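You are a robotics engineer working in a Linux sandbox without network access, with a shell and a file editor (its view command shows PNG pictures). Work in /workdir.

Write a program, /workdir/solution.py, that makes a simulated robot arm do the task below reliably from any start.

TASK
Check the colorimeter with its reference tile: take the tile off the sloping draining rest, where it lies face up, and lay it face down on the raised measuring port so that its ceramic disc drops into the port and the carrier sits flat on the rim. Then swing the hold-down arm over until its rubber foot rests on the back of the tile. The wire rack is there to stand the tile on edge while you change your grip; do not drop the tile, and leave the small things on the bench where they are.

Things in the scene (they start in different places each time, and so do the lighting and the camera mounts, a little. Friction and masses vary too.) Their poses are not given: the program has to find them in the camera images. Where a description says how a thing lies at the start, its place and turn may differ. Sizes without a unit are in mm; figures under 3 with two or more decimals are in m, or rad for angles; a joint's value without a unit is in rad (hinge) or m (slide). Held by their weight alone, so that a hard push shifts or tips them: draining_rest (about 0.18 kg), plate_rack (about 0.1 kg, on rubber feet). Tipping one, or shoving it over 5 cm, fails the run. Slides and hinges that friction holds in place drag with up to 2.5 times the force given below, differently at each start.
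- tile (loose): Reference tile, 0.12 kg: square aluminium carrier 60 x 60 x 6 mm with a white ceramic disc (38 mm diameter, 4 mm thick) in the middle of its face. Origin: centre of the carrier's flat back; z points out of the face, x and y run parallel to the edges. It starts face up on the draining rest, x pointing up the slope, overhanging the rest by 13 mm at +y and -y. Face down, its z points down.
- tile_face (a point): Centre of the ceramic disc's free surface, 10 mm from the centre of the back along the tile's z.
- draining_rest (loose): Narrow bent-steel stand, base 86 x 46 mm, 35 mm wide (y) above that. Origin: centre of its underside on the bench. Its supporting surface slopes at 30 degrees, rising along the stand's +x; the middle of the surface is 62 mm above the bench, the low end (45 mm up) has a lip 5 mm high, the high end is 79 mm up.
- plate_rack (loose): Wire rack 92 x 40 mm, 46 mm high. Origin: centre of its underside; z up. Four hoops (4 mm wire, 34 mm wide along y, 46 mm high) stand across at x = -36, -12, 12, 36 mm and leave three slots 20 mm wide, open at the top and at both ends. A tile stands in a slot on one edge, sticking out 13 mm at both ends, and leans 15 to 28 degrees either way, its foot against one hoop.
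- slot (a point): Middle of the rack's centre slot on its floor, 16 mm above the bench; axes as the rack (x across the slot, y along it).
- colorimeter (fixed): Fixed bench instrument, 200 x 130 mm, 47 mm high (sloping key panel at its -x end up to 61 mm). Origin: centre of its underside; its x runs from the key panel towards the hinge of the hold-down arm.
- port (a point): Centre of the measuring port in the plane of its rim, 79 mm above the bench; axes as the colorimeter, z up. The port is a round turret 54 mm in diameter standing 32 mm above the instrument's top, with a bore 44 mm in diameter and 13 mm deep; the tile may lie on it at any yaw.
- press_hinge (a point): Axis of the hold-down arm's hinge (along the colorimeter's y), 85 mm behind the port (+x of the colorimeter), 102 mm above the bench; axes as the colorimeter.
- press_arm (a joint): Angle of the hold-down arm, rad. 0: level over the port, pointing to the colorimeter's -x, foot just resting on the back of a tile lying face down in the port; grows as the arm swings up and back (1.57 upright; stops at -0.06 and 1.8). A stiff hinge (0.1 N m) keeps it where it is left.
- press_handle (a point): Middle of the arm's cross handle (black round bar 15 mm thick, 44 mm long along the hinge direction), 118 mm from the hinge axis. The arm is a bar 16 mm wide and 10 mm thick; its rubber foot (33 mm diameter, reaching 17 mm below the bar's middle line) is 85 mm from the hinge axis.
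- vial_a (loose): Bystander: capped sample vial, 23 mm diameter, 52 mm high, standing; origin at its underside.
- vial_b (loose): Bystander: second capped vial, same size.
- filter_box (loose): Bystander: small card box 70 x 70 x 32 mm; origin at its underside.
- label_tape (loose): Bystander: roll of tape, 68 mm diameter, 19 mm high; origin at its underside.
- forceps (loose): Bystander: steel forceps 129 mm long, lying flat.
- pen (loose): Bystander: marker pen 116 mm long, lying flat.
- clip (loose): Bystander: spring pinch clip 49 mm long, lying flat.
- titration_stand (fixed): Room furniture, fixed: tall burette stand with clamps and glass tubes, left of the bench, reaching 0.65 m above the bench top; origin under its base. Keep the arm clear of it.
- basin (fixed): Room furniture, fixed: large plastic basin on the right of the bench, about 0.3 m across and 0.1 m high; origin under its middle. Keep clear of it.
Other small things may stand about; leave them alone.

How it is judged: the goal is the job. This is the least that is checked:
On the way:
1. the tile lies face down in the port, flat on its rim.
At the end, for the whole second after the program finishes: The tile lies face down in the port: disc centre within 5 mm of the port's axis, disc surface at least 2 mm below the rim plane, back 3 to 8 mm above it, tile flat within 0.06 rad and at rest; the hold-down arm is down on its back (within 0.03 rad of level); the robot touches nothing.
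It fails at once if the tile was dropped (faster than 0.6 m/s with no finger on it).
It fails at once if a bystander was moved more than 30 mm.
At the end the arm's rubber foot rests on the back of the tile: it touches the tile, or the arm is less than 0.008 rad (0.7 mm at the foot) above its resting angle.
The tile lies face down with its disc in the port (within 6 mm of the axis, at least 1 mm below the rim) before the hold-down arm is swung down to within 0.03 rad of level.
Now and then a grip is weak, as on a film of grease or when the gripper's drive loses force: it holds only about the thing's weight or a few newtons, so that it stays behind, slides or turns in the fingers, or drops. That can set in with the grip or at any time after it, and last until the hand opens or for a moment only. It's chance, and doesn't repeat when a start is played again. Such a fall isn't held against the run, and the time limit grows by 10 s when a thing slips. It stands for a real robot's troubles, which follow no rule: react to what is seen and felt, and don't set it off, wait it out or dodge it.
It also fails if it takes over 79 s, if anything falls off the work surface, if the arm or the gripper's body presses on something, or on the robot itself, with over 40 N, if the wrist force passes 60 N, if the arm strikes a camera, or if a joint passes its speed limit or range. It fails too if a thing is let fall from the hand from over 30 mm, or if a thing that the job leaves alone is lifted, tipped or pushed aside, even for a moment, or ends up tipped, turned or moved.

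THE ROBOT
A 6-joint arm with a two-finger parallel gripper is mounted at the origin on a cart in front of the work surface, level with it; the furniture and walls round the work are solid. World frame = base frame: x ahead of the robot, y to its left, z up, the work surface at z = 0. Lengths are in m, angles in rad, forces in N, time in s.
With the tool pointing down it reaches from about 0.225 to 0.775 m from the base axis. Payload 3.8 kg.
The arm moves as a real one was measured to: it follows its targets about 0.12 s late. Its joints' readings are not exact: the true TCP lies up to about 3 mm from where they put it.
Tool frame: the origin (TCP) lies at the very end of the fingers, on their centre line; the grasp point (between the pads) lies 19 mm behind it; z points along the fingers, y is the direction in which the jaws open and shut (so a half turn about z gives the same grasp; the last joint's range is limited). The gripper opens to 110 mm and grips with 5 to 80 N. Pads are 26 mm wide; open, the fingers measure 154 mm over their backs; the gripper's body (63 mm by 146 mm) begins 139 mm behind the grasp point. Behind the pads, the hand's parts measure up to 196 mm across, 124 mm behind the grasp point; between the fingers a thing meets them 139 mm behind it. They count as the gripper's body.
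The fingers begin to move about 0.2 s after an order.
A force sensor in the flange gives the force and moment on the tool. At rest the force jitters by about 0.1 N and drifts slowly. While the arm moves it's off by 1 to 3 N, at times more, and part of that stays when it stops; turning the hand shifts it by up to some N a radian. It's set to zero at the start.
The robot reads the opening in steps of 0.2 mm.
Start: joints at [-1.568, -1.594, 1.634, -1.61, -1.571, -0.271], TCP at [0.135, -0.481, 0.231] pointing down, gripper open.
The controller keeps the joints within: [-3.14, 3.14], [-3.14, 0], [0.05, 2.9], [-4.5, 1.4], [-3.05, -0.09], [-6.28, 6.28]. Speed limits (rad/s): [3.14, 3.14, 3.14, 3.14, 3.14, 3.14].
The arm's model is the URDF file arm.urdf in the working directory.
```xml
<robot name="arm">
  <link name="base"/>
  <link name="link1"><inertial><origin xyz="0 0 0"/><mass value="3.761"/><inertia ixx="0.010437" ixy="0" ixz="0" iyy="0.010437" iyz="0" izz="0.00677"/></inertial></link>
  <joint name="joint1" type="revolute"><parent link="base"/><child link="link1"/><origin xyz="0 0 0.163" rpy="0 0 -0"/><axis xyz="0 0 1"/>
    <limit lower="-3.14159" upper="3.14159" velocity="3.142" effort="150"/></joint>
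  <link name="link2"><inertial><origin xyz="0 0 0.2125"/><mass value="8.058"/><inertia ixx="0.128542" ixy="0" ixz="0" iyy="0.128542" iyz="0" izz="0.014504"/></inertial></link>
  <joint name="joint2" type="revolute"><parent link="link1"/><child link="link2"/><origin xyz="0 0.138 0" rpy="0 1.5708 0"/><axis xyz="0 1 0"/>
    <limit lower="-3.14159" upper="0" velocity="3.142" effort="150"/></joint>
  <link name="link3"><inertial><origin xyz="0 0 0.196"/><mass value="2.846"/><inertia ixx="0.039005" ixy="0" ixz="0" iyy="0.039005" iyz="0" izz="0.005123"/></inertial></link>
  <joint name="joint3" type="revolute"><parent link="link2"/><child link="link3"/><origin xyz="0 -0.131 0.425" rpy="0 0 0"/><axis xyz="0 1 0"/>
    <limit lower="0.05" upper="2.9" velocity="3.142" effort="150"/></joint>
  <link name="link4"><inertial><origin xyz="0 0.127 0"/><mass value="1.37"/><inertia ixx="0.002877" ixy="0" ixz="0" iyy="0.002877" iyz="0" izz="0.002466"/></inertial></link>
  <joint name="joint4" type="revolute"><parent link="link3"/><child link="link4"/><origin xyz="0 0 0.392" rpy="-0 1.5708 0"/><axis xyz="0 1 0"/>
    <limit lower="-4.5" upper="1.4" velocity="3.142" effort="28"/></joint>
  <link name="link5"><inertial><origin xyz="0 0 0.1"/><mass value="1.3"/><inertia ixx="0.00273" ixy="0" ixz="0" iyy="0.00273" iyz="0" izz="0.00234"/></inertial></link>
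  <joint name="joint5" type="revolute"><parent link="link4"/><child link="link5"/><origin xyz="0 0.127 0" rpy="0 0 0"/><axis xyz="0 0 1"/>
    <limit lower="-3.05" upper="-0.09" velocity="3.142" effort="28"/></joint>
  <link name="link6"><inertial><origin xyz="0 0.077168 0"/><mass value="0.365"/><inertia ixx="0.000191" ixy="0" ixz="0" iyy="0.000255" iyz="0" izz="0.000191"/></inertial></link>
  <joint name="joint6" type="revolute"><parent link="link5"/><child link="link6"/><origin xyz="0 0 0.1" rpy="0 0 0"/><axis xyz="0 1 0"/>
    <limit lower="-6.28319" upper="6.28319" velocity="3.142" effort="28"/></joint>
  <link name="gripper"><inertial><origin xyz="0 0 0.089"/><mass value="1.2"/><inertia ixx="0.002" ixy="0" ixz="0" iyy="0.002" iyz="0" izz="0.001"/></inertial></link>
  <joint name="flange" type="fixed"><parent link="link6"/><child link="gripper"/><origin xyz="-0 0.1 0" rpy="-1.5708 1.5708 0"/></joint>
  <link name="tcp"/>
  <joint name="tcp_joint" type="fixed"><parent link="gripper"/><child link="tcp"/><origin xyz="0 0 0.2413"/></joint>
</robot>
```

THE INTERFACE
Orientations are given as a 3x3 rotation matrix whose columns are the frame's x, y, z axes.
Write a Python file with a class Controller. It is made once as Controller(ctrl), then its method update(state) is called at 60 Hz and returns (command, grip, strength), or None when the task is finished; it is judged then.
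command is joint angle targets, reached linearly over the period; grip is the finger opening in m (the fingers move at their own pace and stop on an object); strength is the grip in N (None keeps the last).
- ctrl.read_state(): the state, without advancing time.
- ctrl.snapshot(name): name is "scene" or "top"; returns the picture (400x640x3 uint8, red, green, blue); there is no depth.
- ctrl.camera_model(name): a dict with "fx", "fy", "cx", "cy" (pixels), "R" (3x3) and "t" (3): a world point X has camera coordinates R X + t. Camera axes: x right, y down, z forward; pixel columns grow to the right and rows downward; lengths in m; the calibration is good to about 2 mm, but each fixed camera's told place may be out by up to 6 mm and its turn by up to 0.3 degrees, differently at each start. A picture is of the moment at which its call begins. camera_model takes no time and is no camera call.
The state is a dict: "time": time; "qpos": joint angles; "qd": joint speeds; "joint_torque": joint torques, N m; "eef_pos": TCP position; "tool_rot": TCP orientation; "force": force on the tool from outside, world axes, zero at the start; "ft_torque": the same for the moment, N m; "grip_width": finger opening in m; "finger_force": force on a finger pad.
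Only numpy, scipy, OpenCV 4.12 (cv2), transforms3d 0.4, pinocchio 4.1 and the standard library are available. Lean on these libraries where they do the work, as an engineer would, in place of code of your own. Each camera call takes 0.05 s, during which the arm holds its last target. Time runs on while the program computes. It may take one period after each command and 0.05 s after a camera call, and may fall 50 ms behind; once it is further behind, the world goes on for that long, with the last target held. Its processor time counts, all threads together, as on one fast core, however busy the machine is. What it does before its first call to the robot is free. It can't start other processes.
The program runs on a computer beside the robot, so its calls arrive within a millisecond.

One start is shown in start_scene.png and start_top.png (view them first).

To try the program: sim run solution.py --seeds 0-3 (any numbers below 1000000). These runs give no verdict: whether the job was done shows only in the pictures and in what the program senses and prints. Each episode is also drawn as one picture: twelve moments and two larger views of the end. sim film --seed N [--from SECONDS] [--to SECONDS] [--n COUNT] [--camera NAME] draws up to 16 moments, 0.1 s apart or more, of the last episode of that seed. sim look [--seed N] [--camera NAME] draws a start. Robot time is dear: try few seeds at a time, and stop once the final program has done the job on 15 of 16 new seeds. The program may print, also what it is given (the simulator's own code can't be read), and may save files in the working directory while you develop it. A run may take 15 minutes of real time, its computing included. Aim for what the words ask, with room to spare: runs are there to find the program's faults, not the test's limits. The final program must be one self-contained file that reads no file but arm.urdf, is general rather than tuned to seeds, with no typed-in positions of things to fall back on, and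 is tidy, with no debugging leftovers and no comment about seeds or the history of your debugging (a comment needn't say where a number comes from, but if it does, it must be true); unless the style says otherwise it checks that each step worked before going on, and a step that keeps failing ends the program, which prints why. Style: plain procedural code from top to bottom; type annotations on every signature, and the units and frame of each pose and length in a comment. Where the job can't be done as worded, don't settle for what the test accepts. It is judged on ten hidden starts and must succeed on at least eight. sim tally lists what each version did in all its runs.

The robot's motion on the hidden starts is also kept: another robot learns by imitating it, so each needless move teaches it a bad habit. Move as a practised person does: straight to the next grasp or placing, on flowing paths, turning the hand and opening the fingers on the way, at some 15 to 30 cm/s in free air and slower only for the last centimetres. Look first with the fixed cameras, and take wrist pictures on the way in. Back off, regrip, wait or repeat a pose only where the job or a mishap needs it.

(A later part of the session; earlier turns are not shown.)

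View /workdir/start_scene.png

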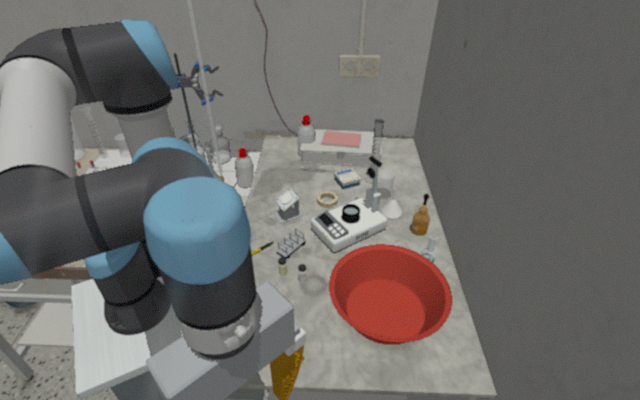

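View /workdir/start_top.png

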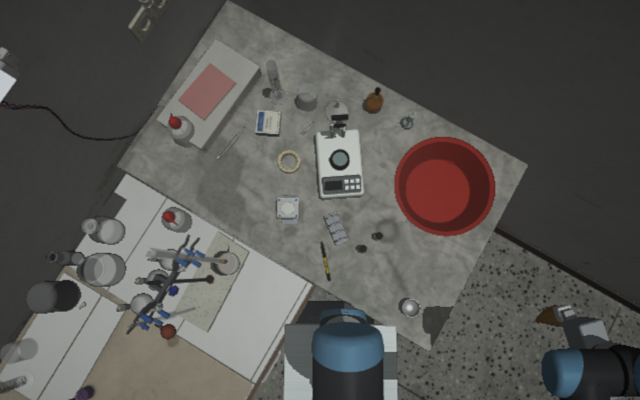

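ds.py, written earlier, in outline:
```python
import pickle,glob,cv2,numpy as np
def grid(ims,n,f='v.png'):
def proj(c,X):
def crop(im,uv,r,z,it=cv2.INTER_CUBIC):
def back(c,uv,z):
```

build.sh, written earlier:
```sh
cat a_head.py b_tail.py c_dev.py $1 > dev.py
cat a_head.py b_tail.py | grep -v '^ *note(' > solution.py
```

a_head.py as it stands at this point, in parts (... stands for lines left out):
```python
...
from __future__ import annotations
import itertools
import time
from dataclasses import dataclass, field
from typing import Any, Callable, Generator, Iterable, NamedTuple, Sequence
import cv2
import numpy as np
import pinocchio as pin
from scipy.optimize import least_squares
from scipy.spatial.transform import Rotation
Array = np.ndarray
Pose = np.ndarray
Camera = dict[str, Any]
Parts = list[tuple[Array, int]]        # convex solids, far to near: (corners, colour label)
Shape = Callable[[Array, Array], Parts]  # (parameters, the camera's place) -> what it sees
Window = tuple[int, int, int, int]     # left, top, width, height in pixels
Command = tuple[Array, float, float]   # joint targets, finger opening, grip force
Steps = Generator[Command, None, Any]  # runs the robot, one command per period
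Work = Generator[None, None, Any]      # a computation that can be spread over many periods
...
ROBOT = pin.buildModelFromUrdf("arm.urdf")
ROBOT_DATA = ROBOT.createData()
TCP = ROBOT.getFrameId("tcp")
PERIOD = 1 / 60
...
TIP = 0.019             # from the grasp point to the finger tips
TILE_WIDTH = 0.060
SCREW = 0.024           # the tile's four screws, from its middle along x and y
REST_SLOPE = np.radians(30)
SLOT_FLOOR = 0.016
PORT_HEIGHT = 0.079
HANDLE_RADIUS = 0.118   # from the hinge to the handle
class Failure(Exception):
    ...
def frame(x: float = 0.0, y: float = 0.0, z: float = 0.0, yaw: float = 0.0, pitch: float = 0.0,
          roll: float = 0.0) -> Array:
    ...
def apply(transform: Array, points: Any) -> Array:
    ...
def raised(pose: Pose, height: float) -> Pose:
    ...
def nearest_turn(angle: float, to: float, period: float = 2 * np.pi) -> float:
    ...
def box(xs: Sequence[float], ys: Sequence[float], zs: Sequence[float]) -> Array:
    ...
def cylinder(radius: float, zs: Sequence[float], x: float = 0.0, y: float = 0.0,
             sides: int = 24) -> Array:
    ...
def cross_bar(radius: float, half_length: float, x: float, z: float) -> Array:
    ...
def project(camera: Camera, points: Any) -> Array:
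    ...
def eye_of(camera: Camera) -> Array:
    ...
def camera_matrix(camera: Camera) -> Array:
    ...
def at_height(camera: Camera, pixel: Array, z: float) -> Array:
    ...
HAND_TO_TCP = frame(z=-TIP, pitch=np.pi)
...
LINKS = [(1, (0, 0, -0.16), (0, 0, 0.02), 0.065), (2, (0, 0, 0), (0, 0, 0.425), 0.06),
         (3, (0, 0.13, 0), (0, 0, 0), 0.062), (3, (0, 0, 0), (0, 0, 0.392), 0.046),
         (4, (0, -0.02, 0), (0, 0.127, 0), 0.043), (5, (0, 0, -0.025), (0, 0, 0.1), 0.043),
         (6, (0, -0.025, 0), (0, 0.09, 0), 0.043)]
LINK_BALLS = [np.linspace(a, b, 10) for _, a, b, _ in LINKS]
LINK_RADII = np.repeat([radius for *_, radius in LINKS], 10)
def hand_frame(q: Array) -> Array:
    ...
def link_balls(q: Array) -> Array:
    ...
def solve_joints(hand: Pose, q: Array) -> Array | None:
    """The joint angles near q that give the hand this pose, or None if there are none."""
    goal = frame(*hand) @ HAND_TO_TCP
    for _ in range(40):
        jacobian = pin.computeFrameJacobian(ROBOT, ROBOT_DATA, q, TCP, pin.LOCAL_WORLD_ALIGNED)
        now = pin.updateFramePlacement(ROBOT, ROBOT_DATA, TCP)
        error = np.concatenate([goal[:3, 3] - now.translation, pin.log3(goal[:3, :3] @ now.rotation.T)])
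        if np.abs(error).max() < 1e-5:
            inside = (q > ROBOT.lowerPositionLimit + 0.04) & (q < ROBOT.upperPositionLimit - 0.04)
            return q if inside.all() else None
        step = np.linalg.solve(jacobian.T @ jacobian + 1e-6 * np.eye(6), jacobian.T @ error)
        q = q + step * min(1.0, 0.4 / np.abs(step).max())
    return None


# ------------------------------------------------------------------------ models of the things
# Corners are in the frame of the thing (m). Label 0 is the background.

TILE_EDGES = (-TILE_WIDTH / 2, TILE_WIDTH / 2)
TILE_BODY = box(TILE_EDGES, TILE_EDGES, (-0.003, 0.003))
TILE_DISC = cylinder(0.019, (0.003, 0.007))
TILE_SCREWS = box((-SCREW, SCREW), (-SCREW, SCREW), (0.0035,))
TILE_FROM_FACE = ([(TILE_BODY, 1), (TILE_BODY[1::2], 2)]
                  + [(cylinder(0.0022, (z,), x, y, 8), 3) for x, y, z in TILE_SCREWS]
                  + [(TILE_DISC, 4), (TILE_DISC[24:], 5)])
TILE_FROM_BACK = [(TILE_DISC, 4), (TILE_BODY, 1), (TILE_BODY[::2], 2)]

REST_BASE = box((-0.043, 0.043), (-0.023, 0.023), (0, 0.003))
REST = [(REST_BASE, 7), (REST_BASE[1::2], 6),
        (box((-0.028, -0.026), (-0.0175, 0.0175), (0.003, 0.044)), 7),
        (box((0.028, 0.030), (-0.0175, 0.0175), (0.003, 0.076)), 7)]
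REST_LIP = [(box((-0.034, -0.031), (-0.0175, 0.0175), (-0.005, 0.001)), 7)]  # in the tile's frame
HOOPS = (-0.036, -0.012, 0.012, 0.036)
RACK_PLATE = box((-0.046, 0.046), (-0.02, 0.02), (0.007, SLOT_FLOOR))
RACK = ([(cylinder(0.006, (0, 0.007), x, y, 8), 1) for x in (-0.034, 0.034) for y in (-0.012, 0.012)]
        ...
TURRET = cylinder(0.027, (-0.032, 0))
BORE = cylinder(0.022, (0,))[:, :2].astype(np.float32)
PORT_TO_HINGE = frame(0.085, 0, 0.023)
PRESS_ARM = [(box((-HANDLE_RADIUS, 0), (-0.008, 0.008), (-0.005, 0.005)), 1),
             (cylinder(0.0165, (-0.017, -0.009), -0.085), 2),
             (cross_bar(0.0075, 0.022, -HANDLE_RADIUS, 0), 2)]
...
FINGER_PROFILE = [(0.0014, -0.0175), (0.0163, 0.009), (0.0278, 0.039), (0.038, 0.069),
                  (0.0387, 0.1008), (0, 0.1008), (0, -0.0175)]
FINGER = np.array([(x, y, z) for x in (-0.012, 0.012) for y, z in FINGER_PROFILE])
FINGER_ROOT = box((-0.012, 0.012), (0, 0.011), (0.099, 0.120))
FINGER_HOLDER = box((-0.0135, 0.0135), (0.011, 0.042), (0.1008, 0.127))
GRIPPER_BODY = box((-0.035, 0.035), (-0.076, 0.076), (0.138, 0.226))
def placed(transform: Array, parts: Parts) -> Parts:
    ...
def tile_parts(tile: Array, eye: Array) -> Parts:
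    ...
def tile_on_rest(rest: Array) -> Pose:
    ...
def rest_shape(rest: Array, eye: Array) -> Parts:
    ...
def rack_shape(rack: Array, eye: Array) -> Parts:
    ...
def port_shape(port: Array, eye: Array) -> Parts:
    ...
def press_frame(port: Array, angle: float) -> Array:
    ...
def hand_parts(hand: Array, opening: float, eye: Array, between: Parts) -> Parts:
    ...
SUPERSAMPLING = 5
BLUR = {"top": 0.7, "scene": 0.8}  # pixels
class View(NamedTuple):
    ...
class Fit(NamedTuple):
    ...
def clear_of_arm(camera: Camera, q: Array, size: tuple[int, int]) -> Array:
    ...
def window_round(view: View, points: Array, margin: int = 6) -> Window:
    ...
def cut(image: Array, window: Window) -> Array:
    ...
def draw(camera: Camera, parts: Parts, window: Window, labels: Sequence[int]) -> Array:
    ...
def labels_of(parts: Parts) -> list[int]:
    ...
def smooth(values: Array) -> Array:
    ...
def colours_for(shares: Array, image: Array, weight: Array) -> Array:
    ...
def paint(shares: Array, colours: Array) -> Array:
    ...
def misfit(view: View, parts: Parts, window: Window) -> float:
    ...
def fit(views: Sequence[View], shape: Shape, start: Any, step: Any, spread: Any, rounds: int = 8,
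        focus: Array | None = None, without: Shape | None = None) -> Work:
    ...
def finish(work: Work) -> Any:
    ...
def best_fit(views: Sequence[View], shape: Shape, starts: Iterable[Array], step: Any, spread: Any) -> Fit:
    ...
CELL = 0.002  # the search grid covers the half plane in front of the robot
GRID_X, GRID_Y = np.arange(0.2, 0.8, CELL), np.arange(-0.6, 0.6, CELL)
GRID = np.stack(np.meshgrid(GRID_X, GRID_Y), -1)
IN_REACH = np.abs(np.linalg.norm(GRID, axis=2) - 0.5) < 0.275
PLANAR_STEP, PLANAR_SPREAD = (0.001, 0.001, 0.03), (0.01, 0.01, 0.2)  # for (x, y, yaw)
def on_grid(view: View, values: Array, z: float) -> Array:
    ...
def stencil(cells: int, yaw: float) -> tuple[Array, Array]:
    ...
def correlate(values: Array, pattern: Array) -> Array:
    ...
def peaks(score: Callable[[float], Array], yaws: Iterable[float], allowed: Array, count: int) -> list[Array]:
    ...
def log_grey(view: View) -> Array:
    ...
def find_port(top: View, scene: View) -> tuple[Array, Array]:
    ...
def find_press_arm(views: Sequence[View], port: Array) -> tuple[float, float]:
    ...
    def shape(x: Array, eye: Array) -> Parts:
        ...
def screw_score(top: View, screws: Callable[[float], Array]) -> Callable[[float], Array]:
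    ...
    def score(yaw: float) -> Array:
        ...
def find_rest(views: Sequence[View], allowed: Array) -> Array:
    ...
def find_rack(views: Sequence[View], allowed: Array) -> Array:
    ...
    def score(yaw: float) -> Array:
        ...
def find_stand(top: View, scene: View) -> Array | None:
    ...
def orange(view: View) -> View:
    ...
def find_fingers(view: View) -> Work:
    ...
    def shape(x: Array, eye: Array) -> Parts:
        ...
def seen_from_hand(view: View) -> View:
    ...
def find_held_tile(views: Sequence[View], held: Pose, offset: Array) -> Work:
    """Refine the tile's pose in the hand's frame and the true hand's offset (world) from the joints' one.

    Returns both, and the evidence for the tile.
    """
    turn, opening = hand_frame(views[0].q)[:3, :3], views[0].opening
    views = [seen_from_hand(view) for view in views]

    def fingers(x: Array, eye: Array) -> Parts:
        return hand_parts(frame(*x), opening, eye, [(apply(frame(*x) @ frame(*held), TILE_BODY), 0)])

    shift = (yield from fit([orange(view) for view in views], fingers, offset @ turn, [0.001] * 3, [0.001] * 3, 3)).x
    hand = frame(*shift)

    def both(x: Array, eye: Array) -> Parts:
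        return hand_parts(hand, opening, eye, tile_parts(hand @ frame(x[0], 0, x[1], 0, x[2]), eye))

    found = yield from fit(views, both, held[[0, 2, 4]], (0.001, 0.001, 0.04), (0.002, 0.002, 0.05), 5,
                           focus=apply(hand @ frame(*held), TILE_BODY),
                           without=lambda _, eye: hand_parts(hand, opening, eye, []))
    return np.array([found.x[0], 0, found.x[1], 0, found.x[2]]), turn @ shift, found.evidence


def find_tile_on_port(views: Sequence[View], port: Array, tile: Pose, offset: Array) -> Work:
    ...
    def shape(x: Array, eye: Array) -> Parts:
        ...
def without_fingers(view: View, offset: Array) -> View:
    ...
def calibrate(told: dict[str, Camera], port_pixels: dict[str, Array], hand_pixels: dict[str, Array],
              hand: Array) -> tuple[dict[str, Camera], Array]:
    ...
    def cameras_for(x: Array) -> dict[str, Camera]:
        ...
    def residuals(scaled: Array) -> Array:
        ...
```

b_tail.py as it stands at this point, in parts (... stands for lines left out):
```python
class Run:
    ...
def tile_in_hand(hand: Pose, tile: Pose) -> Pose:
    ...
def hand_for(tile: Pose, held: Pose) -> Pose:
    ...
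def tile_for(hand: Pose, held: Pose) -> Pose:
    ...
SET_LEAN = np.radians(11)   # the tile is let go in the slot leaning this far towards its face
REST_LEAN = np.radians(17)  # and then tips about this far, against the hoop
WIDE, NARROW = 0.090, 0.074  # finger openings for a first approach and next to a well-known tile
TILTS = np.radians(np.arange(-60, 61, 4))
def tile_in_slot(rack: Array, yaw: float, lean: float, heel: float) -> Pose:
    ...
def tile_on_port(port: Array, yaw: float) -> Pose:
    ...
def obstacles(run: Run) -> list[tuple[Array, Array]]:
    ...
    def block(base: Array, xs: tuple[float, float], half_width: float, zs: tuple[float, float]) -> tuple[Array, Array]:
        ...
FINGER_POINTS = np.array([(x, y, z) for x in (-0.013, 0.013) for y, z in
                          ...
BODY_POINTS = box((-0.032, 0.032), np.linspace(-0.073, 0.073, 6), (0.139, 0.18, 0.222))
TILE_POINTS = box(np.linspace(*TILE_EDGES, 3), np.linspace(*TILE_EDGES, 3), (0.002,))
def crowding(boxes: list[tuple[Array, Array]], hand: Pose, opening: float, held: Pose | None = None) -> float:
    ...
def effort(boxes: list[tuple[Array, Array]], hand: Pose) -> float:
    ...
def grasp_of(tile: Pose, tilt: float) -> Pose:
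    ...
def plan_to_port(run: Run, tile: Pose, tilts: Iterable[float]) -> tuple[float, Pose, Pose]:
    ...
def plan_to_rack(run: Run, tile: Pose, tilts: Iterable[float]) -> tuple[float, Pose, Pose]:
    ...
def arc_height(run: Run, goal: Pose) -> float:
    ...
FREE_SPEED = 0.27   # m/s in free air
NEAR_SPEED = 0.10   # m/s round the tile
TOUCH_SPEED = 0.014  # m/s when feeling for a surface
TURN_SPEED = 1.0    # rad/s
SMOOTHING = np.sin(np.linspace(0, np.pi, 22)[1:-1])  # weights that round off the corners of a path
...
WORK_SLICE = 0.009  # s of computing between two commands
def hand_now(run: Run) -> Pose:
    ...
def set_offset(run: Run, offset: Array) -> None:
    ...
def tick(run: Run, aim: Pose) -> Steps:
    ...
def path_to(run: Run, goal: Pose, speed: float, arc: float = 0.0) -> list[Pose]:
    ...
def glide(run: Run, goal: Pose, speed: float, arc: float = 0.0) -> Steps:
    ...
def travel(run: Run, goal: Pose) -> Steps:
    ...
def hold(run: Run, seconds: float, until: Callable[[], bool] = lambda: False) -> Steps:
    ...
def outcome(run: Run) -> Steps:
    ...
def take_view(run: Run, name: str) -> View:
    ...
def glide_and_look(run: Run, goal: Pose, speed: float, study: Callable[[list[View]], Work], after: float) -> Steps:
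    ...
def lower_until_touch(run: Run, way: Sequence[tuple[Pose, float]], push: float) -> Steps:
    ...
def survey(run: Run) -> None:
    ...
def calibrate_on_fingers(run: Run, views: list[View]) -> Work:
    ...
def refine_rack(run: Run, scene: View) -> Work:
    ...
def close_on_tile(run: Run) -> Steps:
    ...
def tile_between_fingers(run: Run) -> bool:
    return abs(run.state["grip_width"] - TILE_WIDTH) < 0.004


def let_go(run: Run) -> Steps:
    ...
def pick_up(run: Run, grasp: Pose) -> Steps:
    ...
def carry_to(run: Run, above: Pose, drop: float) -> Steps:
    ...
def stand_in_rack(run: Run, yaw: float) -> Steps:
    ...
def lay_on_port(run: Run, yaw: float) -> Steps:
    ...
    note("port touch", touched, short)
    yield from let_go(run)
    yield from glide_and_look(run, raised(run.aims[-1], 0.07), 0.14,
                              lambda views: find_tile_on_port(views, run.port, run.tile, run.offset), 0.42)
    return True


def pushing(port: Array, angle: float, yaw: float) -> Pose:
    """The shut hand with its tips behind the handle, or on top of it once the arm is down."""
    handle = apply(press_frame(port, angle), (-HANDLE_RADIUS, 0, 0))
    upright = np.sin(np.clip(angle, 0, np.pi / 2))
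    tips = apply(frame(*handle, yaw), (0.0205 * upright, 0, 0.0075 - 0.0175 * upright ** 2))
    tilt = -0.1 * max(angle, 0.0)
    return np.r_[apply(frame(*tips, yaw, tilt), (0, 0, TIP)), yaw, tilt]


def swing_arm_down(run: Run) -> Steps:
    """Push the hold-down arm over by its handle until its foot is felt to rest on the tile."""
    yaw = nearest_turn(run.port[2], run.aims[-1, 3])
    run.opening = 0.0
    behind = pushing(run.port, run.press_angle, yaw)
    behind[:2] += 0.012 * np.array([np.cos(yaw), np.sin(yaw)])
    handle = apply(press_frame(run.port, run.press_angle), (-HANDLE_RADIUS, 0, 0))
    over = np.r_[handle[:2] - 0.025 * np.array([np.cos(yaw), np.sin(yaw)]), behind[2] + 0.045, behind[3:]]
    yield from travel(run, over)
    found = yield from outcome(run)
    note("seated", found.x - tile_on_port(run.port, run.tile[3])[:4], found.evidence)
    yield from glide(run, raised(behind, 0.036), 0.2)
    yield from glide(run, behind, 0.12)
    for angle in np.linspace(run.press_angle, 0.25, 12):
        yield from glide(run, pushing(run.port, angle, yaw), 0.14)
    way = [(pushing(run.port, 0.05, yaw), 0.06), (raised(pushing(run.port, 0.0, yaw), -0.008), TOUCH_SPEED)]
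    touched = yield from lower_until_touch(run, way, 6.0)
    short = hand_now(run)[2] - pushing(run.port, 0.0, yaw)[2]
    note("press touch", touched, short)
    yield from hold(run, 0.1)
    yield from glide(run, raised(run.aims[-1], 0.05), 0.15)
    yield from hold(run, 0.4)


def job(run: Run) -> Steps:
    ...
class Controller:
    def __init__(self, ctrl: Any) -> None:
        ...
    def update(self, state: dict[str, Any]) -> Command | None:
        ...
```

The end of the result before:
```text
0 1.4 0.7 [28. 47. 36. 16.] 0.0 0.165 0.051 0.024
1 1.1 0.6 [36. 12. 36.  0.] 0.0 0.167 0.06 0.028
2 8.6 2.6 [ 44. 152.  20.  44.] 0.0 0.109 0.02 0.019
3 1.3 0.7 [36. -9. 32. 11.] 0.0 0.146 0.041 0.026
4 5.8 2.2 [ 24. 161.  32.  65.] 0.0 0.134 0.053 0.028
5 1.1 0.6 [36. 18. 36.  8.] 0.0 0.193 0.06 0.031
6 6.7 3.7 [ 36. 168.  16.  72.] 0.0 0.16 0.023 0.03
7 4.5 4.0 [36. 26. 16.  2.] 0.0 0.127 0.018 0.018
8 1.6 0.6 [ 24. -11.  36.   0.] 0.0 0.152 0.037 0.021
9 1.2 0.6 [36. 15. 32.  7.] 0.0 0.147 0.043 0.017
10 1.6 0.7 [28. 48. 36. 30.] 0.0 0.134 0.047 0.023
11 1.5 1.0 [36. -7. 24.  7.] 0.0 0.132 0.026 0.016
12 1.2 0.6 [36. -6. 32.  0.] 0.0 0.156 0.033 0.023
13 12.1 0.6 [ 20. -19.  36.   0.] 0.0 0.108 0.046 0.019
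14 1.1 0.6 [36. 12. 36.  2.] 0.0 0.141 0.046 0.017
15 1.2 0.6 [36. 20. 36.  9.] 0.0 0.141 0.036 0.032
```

```bash
cd /workdir; sim run dev.py --seeds 3,5 || sim run dev.py --seeds 3
```

```text
seed 3: ran (21.78 s, 0.75 s of it while the program computed)
  peaks (forces smoothed over 0.04 s; joint_speed as a share of its limit): {'wrist_N': 8.67, 'joint_speed': 0.6}
  printed:
    0.00 survey [0.5896, -0.0472, 0.1968] [0.5464, 0.2512, 0.3946] [0.4907, 0.067, -0.1534] [0.3156, 0.3293] 1.5443
    0.00 plan 1.2556 [0.545, 0.2506, 0.0646, 0.3946, 0.6283] [0.4899, 0.0671, 0.046, -0.1534, -1.7628]
    4.60 calibrated [-0.0001, -0.0004, -0.0007] [0.5907, -0.0445, 0.1968] [0.5473, 0.254, 0.3946] [0.4918, 0.0697, -0.1534]
    4.80 rack again [-0.0001, 0.0, 0.0032] 1854.9951
    5.67 closed 0.0576 25.003
    7.93 held [0.0011, 0.0, -0.0002, 0.0, -0.029] [-0.0007, -0.0015, 0.0003] 224.4004
    9.35 rack touch True 0.0006
    9.60 plan 0.6567 [0.4891, 0.0702, 0.0456, -0.1534, 0.5585] [0.5907, -0.0445, 0.082, 0.1968, -3.1416]
    11.25 closed 0.0576 24.9543
    13.87 held [-0.0014, 0.0, -0.0023, 0.0, -0.0773] [-0.0009, -0.0013, -0.0001] 433.5342
    15.02 port touch True -0.0004
    16.42 seated [-0.0009, 0.0002, -0.001, 0.0201] 395.4819
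    19.53 press touch True -0.0023
    log runs/17102282.pkl
seed 5: ran (22.22 s, 1.14 s of it while the program computed)
  peaks (forces smoothed over 0.04 s; joint_speed as a share of its limit): {'wrist_N': 18.46, 'joint_speed': 0.56}
  printed:
    0.00 survey [0.4644, 0.0368, 0.1417] [0.493, 0.3362, 0.2696] [0.475, 0.2099, 0.3092] [0.3178, 0.3295] 1.5721
    0.00 plan 1.0863 [0.4916, 0.3358, 0.0646, 0.2696, 0.6283] [0.4742, 0.2097, 0.046, 0.3092, -1.7628]
    5.24 calibrated [0.0001, -0.0007, 0.0004] [0.465, 0.0391, 0.1417] [0.4929, 0.339, 0.2696] [0.4752, 0.2125, 0.3092]
    5.58 rack again [0.0009, -0.001, -0.0011] 1601.4473
    6.28 closed 0.0576 25.0607
    8.46 held [0.0001, 0.0, -0.0005, 0.0, -0.025] [-0.0009, -0.0006, 0.0008] 229.5448
    9.74 rack touch True 0.0019
    9.99 plan 0.577 [0.4735, 0.2107, 0.0456, 0.3092, 0.6283] [0.465, 0.0391, 0.082, 0.1417, -3.1416]
    11.71 closed 0.0576 24.9885
    14.28 held [-0.0011, 0.0, 0.0023, 0.0, 0.0618] [-0.0012, 0.0009, -0.0004] 134.3103
    15.32 port touch True 0.0018
    16.76 seated [0.0012, 0.0014, 0.0008, -0.0086] 363.0134
    19.99 press touch True -0.0028
    log runs/17103324.pkl
seed 3 drawn, picture: /workdir/pics/film_18_3.png
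seed 5 drawn, picture: /workdir/pics/film_18_5.png
2 run
```

View /workdir/pics/film_18_3.png

```bash
cd /workdir; cat > lv.py <<'E'
import sys,pickle
from dev import *
from ds import grid,crop
def plot(TR,f='tr.png',t0=0,t1=99):
    TR=TR[(TR[:,0]>=t0)&(TR[:,0]<=t1)]; t=TR[:,0]; W=1800; im=np.full((1000,W,3),255,np.uint8); X=(t-t[0])/(t[-1]-t[0])*(W-1)
    sp=np.r_[0,np.linalg.norm(np.diff(TR[:,1:4],axis=0),axis=1)/np.diff(t)]
    for y0,sc,cols,g in((400,30,[TR[:,4],TR[:,5],TR[:,6]],1),(750,700,[sp,TR[:,3]],.1),(990,2000,[TR[:,7],TR[:,8]/1000,TR[:,10]],.02)):
        for j in range(-5 if g==1 else 0,12 if g==1 else 5): cv2.line(im,(0,int(y0-j*g*sc)),(W,int(y0-j*g*sc)),(225,)*3 if j else (150,)*3)
        for c,col in zip(cols,[(0,0,255),(0,160,0),(255,0,0)]): cv2.polylines(im,[np.int32(np.c_[X,y0-c*sc])],False,col,1,cv2.LINE_AA)
    for s in range(int(t[0])+1,int(t[-1])+1): x=int((s-t[0])/(t[-1]-t[0])*W); cv2.line(im,(x,0),(x,1000),(225,)*3); cv2.putText(im,str(s),(x,12),0,.5,0)
    cv2.imwrite(f,im)
def views(d): return [View(c,np.float32(i),clear_of_arm(c,q,(400,640)),q,o) for c,i,q,o in d['v']]
if __name__=='__main__':
  ims=[]
  for f in sys.argv[1:]:
    LOG,TR=pickle.load(open(f'runs/{f}.pkl','rb')); plot(TR)
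    for t,k,d in LOG[1:]:
        for v in views(d):
            H=frame(*d['offset'])@hand_frame(v.q); c=project(v.camera,H[:3,3] if d['held'] is not None or t<7 else d['tile'][:3]); c=np.clip(c,32,(600,360))
            im=crop(np.uint8(v.image*(.7+.3*v.clear[...,None])),c,30,6); ims.append(im)
  grid(ims,5)
E
python lv.py 17102282 17103324
```

View /workdir/v.png

View /workdir/tr.png

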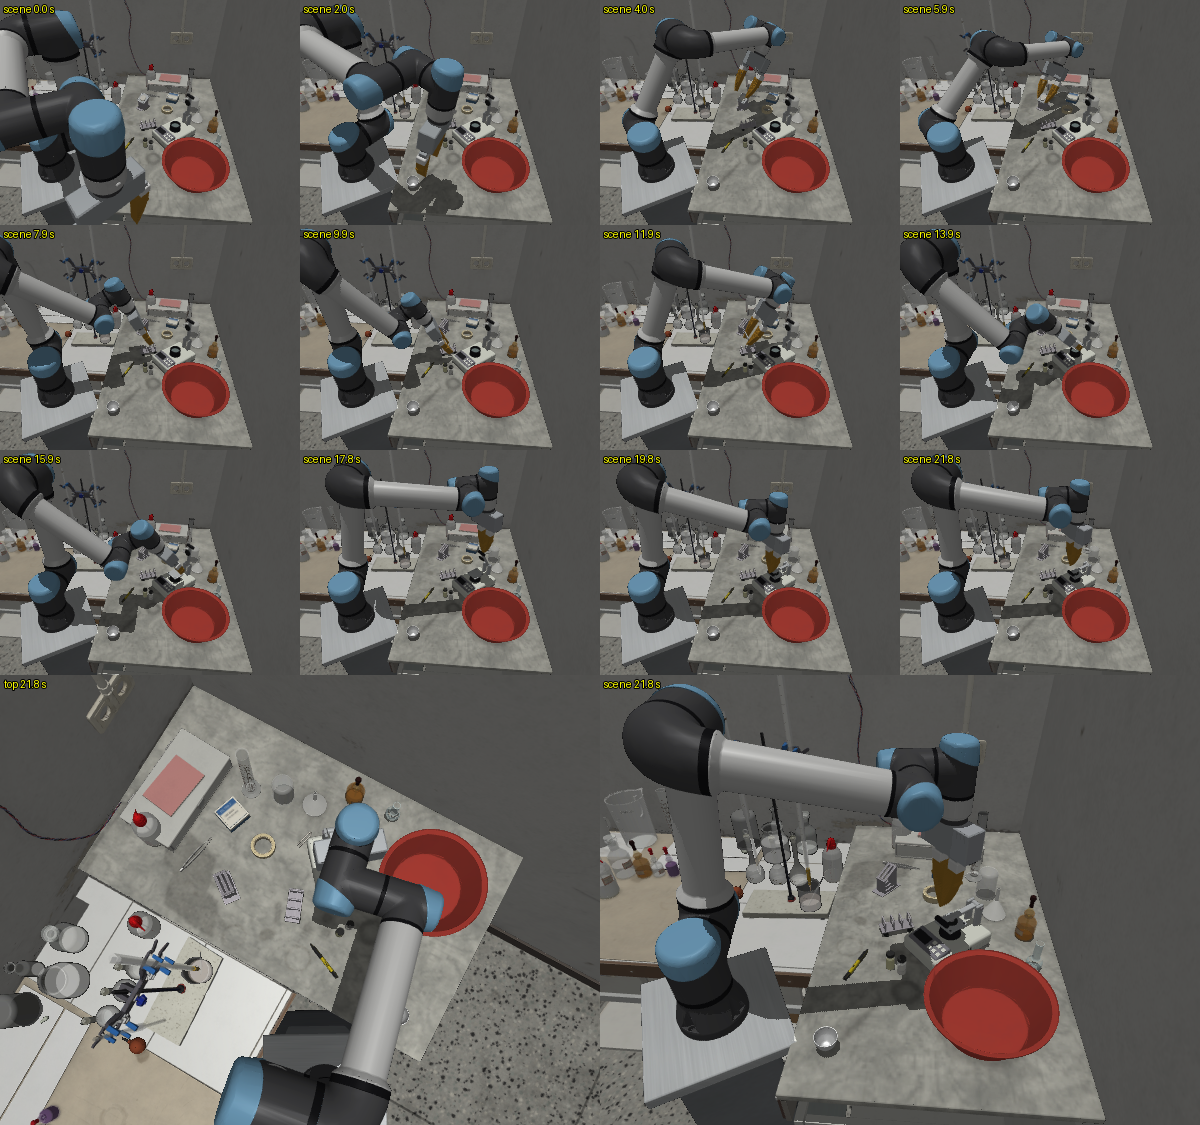

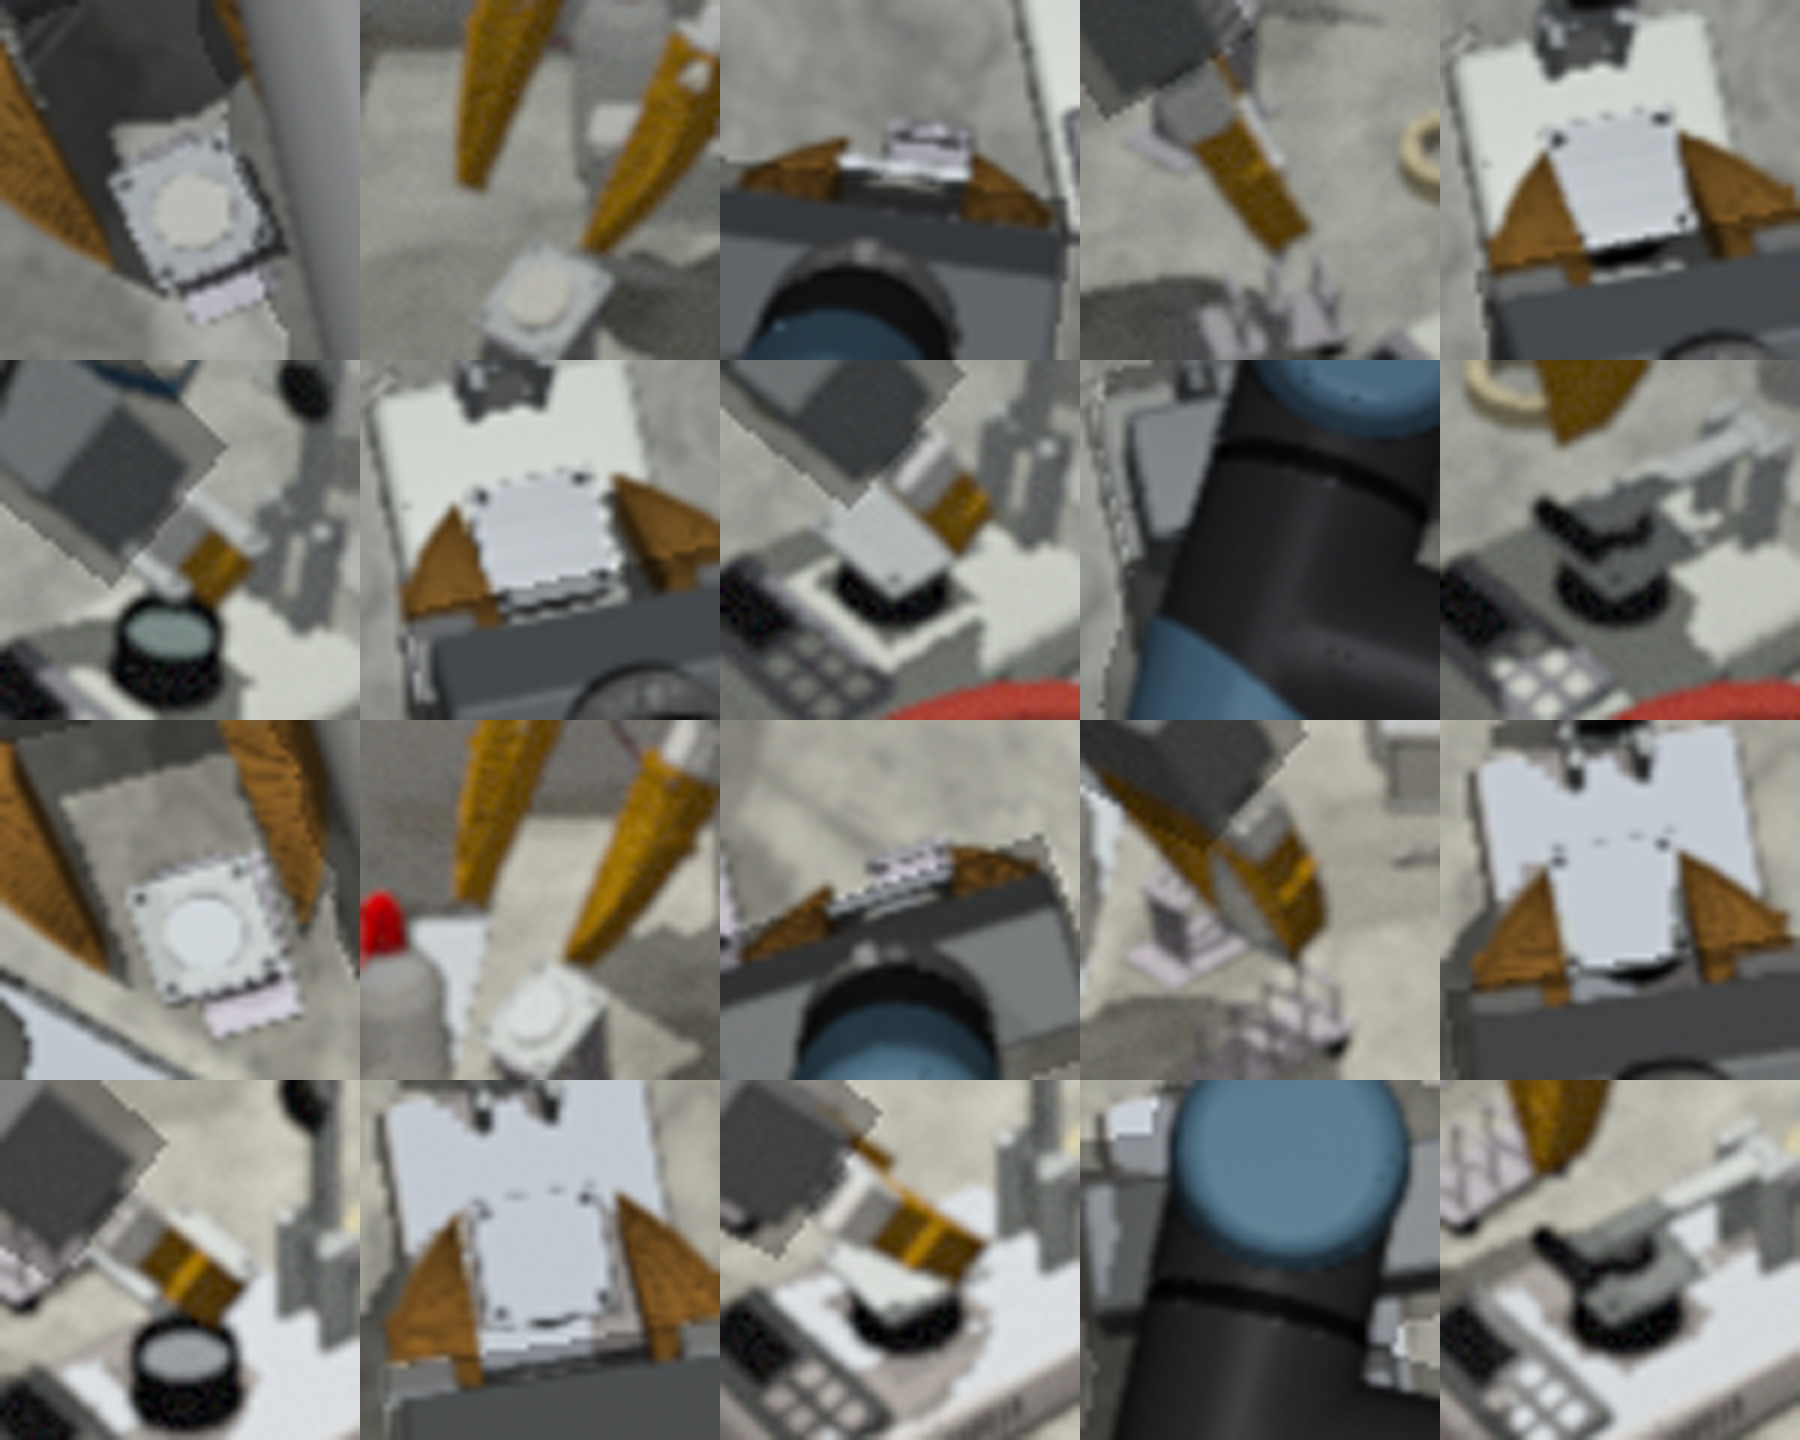

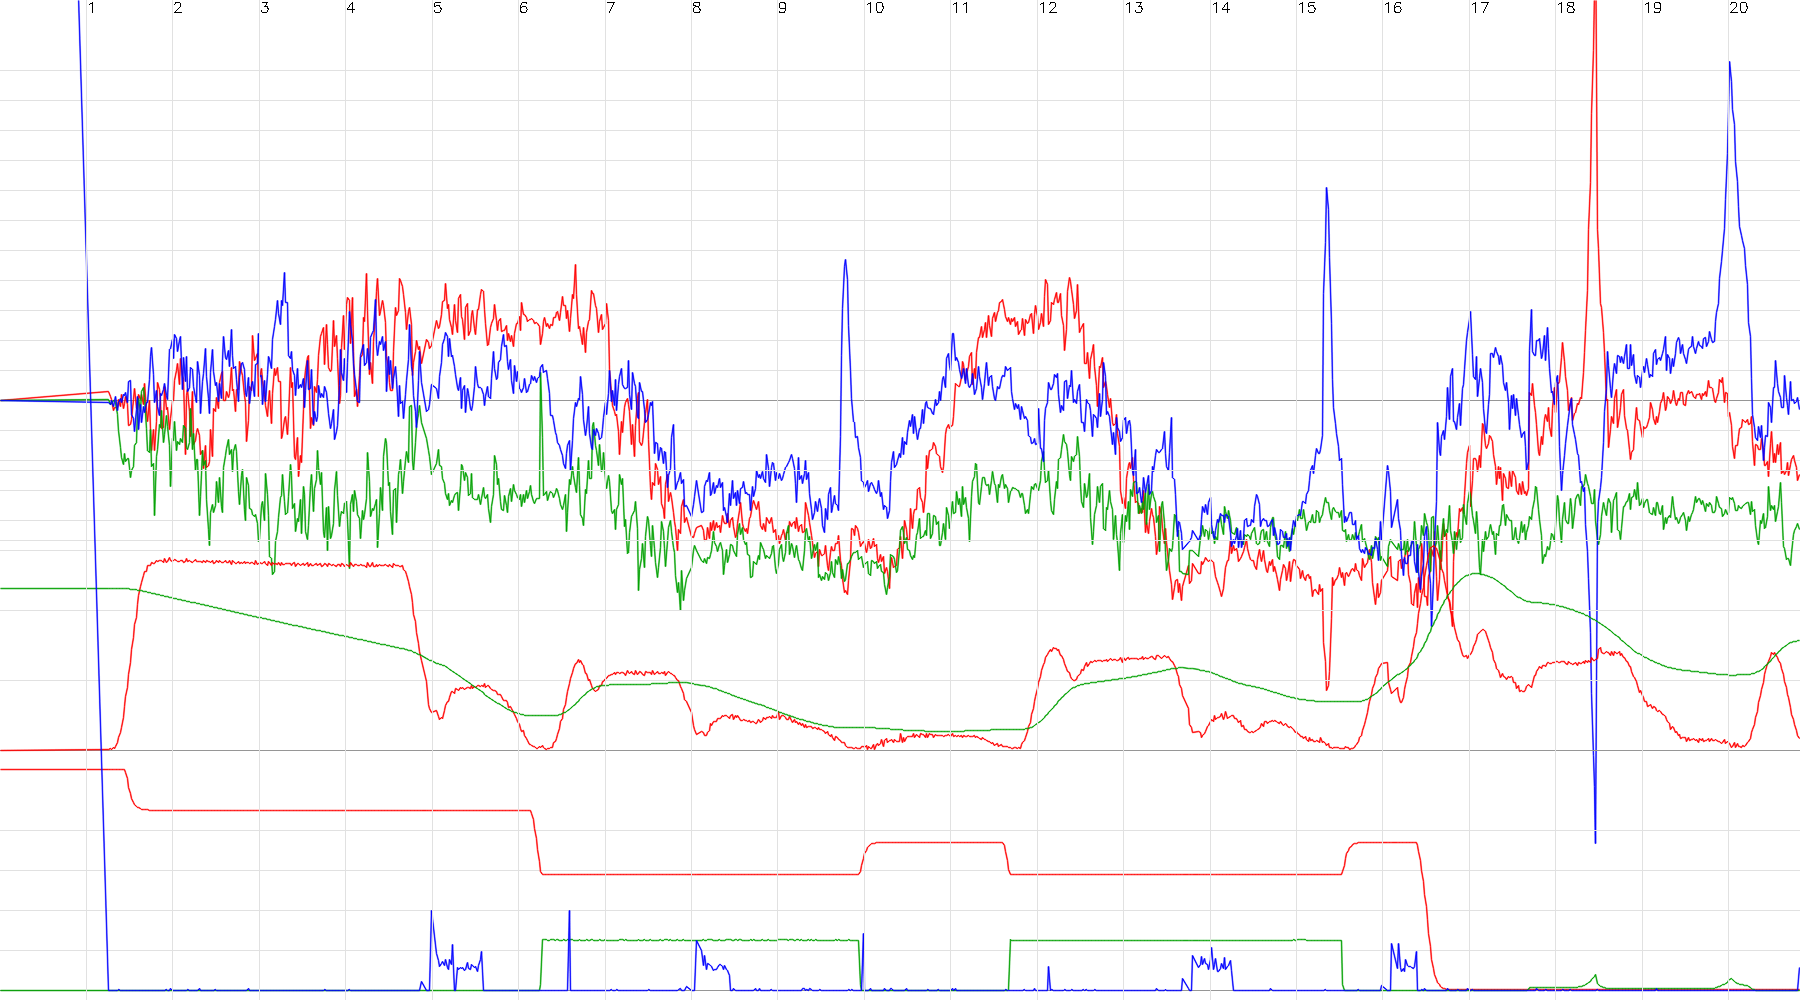

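```bash
cd /workdir; python - <<'E'
s=open('a_head.py').read()
s=s.replace("TILE_FROM_BACK = [(TILE_DISC, 4), (TILE_BODY, 1), (TILE_BODY[::2], 2)]","""TILE_FROM_BACK = ([(TILE_DISC, 4), (TILE_BODY, 1), (TILE_BODY[::2], 2)]
                  + [(cylinder(0.0022, (-z,), x, y, 8), 3) for x, y, z in TILE_SCREWS])""")
s=s.replace("hand_frame(views[0].q)[:3, :3], views[0].opening","hand_frame(views[0].q)[:3, :3], views[0].opening")
open('a_head.py','w').write(s)
s=open('b_tail.py').read()
a=s.index("def pushing("); b=s.index("def swing_arm_down")
s=s[:a]+'''def pushing(run: Run, angle: float, yaw: float) -> Pose:
    """The shut hand with the hold-down arm at this angle.

    The tips start behind the handle and roll over onto its top. They climb early, since in the
    crook between handle and bar they would jam.
    """
    handle = apply(press_frame(run.port, angle), (-HANDLE_RADIUS, 0, 0))
    share = angle / run.press_angle
    stages = (0.0, 0.28, 0.5, 0.8, 1.0)
    back = np.interp(share, stages, (0.0, 0.011, 0.016, 0.02, 0.0205))
    up = np.interp(share, stages, (0.0065, 0.0065, 0.006, 0.001, -0.007))
    tilt = -0.12 * share ** 2
    return np.r_[apply(frame(*handle, yaw) @ frame(back, 0, up, 0, tilt), (0, 0, TIP)), yaw, tilt]


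'''+s[b:]
s=s.replace("pushing(run.port, ","pushing(run, ")
s=s.replace('''run.state["grip_width"] - TILE_WIDTH) < 0.004''','''run.state["grip_width"] - TILE_WIDTH + 0.0015) < 0.004''')
open('b_tail.py','w').write(s)
E
sh build.sh; sim run dev.py --seeds 0,2,4,6,7,9,11,13 | grep -v -e survey -e drawn
```

```text
seed 0: ran (22.24 s, 0.91 s of it while the program computed)
  peaks (forces smoothed over 0.04 s; joint_speed as a share of its limit): {'wrist_N': 9.98, 'joint_speed': 0.54}
  printed:
    0.00 plan 1.4121 [0.5138, 0.3741, 0.0646, 0.4796, 0.4887] [0.4509, 0.1383, 0.046, 0.8213, -1.7628]
    5.11 calibrated [0.0006, -0.0005, 0.0016] [0.5558, -0.0603, -0.0754] [0.5112, 0.3743, 0.4796] [0.4477, 0.138, 0.8213]
    5.61 rack again [0.0011, -0.0005, -0.0041] 876.772
    6.21 closed 0.0576 25.0006
    8.53 held [0.001, 0.0, 0.0042, 0.0, -0.0108] [-0.0016, -0.0006, 0.0014] 556.6885
    9.74 rack touch True 0.0043
    9.99 plan 0.7317 [0.447, 0.1355, 0.0456, 0.8213, 0.6283] [0.5558, -0.0603, 0.082, 0.2737, -3.1416]
    11.86 closed 0.0576 24.9721
    14.46 held [0.0004, 0.0, -0.0001, 0.0, -0.0701] [-0.003, -0.0012, 0.0003] 368.9194
    15.38 port touch True 0.0034
    16.81 seated [-0.0004, -0.0001, 0.0025, -0.0127] 410.2432
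    19.99 press touch True -0.0009
    log runs/17238218.pkl
seed 2: ran (25.38 s, 1.63 s of it while the program computed)
  peaks (forces smoothed over 0.04 s; joint_speed as a share of its limit): {'wrist_N': 9.7, 'joint_speed': 0.42}
  printed:
    0.00 plan 4.7906 [0.5155, 0.2973, 0.0646, 0.3717, 0.6981] [0.5074, 0.1854, 0.046, 2.6646, -1.7628]
    5.68 calibrated [0.0002, 0.0001, 0.0009] [0.5494, 0.0383, 0.073] [0.5154, 0.2959, 0.3717] [0.5052, 0.1837, -0.477]
    5.85 rack again [0.0005, -0.0002, 0.0024] 1139.4531
    6.68 closed 0.0576 25.0589
    10.38 held [-0.0007, 0.0, 0.0014, 0.0, 0.0263] [-0.0017, -0.0009, 0.0015] 401.075
    11.65 rack touch True 0.0025
    11.90 plan 2.6561 [0.5081, 0.1822, 0.0456, 2.6646, 0.3491] [0.5494, 0.0383, 0.082, 0.7711, -3.1416]
    13.32 closed 0.0576 24.9997
    16.90 held [-0.0032, 0.0, 0.0013, 0.0, -0.0716] [-0.0012, 0.0008, 0.0018] 349.7373
    18.05 port touch True 0.0002
    19.93 seated [-0.0004, 0.0002, 0.0035, -0.0013] 403.729
    23.13 press touch True 0.0007
    log runs/17254262.pkl
seed 4: ran (26.12 s, 0.85 s of it while the program computed)
  peaks (forces smoothed over 0.04 s; joint_speed as a share of its limit): {'wrist_N': 9.03, 'joint_speed': 0.48}
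  printed:
    0.00 plan 7.1577 [0.6288, 0.2735, 0.0646, -0.2051, 0.3491] [0.5302, 0.1691, 0.046, 2.7967, -1.7628]
    4.93 calibrated [-0.0011, -0.0007, 0.0019] [0.5351, 0.0075, -0.0246] [0.6351, 0.2756, -0.2051] [0.5341, 0.1713, -0.3449]
    5.33 rack again [0.0003, -0.0012, -0.0009] 2052.3262
    6.03 closed 0.0576 24.9112
    10.37 held [-0.0019, 0.0, 0.0019, 0.0, 0.0343] [-0.0016, 0.0004, 0.0022] 601.9614
    11.70 rack touch True 0.0011
    11.95 plan 2.2456 [0.5369, 0.1692, 0.0456, 2.7967, 0.5585] [0.5351, 0.0075, 0.082, 1.1099, -3.1416]
    13.93 closed 0.0576 24.9939
    17.37 held [-0.0041, 0.0, -0.0005, 0.0, 0.011] [-0.0026, 0.0023, 0.0009] 452.2175
    18.45 port touch True 0.0006
    20.62 seated [0.0006, -0.0002, 0.0003, -0.0103] 495.1687
    23.88 press touch True -0.0004
    log runs/17245036.pkl
seed 6: stopped at 8.10 s: the arm or the gripper's body pressed on something with over 40 N (arm wrist1 on titration_stand_c5) (8.1 s, 1.15 s of it while the program computed)
  peaks (forces smoothed over 0.04 s; joint_speed as a share of its limit): {'wrist_N': 6.6, 'joint_speed': 0.37}
  printed:
    0.00 plan 6.3616 [0.499, 0.3621, 0.0646, 0.0301, 0.6283] [0.4599, 0.1962, 0.046, 2.9368, -1.7628]
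    5.30 calibrated [-0.0, -0.0002, 0.0005] [0.6076, 0.0693, 0.1226] [0.5005, 0.3627, 0.0301] [0.459, 0.1969, -0.2048]
    5.60 rack again [0.0006, -0.0, 0.0021] 1136.5786
    6.38 closed 0.0579 24.892
seed 7: ran (21.56 s, 0.82 s of it while the program computed)
  peaks (forces smoothed over 0.04 s; joint_speed as a share of its limit): {'wrist_N': 8.67, 'joint_speed': 0.72}
  printed:
    0.00 plan 4.5274 [0.4699, 0.2346, 0.0646, 0.4262, 0.6283] [0.4906, 0.1566, 0.046, 0.4668, -1.7628]
    4.47 calibrated [-0.0002, -0.0001, 0.0007] [0.5551, 0.02, 0.0399] [0.4722, 0.2358, 0.4262] [0.4923, 0.1576, 0.4668]
    4.74 rack again [0.0001, -0.0002, 0.0028] 801.9766
    5.58 closed 0.0576 25.0514
    7.79 held [0.0009, 0.0, -0.0021, 0.0, -0.0445] [-0.0009, -0.0008, 0.0014] 327.7314
    9.12 rack touch True 0.001
    9.38 plan 4.018 [0.49, 0.1562, 0.0456, 0.4668, 0.2793] [0.5551, 0.02, 0.082, 0.0399, -3.1416]
    10.72 closed 0.0579 24.9716
    13.31 held [-0.0015, 0.0, 0.0031, 0.0, -0.0256] [0.0003, -0.0006, -0.0013] 466.3403
    14.16 port touch True 0.0039
    15.89 seated [-0.0007, 0.0001, 0.0037, -0.01] 739.8818
    19.32 press touch True -0.0025
    log runs/17267975.pkl
seed 9: ran (22.31 s, 1.32 s of it while the program computed)
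  peaks (forces smoothed over 0.04 s; joint_speed as a share of its limit): {'wrist_N': 9.67, 'joint_speed': 0.53}
  printed:
    0.00 plan 1.2037 [0.4817, 0.182, 0.0646, 0.7367, 0.6283] [0.6038, 0.1938, 0.046, 0.257, -1.7628]
    4.94 calibrated [0.0004, 0.0002, 0.0013] [0.4597, -0.0255, 0.1161] [0.4804, 0.1804, 0.7367] [0.6022, 0.1913, 0.257]
    5.06 rack again [0.0, -0.0004, 0.0019] 1313.8848
    5.96 closed 0.0579 24.8889
    8.19 held [0.0005, 0.0, -0.0007, 0.0, -0.0591] [-0.0004, 0.0022, 0.0014] 320.7051
    9.53 rack touch True 0.0014
    9.78 plan 0.6259 [0.5997, 0.1903, 0.0456, 0.257, 0.5585] [0.4597, -0.0255, 0.082, 0.1161, -3.1416]
    11.39 closed 0.0576 24.9864
    14.53 held [-0.0039, 0.0, -0.0018, 0.0, -0.1102] [-0.0004, 0.0015, -0.0008] 612.5049
    15.49 port touch True 0.0024
    16.88 seated [-0.0013, -0.0012, 0.0044, -0.0053] 492.3186
    20.07 press touch True -0.0022
    log runs/17300201.pkl
seed 11: ran (21.43 s, 0.97 s of it while the program computed)
  peaks (forces smoothed over 0.04 s; joint_speed as a share of its limit): {'wrist_N': 9.26, 'joint_speed': 0.71}
  printed:
    0.00 plan 1.3113 [0.4488, 0.1608, 0.0646, -0.43, 0.6283] [0.5665, 0.1152, 0.046, -0.1184, -1.7628]
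    4.37 calibrated [-0.0017, -0.0009, 0.0016] [0.6187, -0.0226, 0.1322] [0.4575, 0.1643, -0.43] [0.575, 0.1191, -0.1184]
    4.57 rack again [0.0001, -0.0004, -0.0015] 1080.5889
    5.48 closed 0.0576 25.0479
    7.70 held [0.0025, 0.0, 0.001, 0.0, -0.0034] [-0.0024, -0.0003, 0.0012] 41.9202
    8.88 rack touch True 0.0041
    9.13 plan 0.7733 [0.5725, 0.1191, 0.0456, -0.1184, 0.4887] [0.6187, -0.0226, 0.082, 0.1322, -3.1416]
    10.72 closed 0.0576 24.9901
    13.32 held [-0.0038, 0.0, 0.0024, 0.0, 0.093] [-0.0003, 0.0008, 0.0] 437.9819
    14.33 port touch True 0.0013
    15.97 seated [0.0003, -0.0008, 0.0017, -0.0214] 440.856
    19.20 press touch True -0.0013
    log runs/17296096.pkl
seed 13: ran (22.62 s, 1.1 s of it while the program computed)
  peaks (forces smoothed over 0.04 s; joint_speed as a share of its limit): {'wrist_N': 7.42, 'joint_speed': 0.67}
  printed:
    0.00 plan 14.1066 [0.6425, 0.2525, 0.0646, -0.2921, 0.3491] [0.5611, 0.1677, 0.046, -0.3304, -1.7628]
    5.22 calibrated [0.0001, -0.0004, 0.0014] [0.5966, -0.0682, -0.0109] [0.6431, 0.2523, -0.2921] [0.561, 0.1675, -0.3304]
    5.43 rack again [-0.0, -0.0006, 0.0014] 1851.5449
    6.25 closed 0.0576 24.8477
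    8.50 held [-0.0029, 0.0, 0.002, 0.0, 0.0357] [0.0003, 0.0003, 0.0001] 538.603
    9.98 rack touch True -0.001
    10.23 plan 0.5992 [0.5585, 0.1678, 0.0456, -0.3304, 0.6283] [0.5966, -0.0682, 0.082, -0.0109, -3.1416]
    12.30 closed 0.0561 25.0714
    14.95 held [0.0004, 0.0, 0.0012, 0.0, 0.005] [-0.0001, 0.0011, -0.0005] 328.1255
    15.68 port touch True 0.0072
    17.10 seated [0.0003, -0.0005, 0.0025, -0.051] 517.4976
    20.38 press touch True -0.0023
    log runs/17304132.pkl
8 run
```

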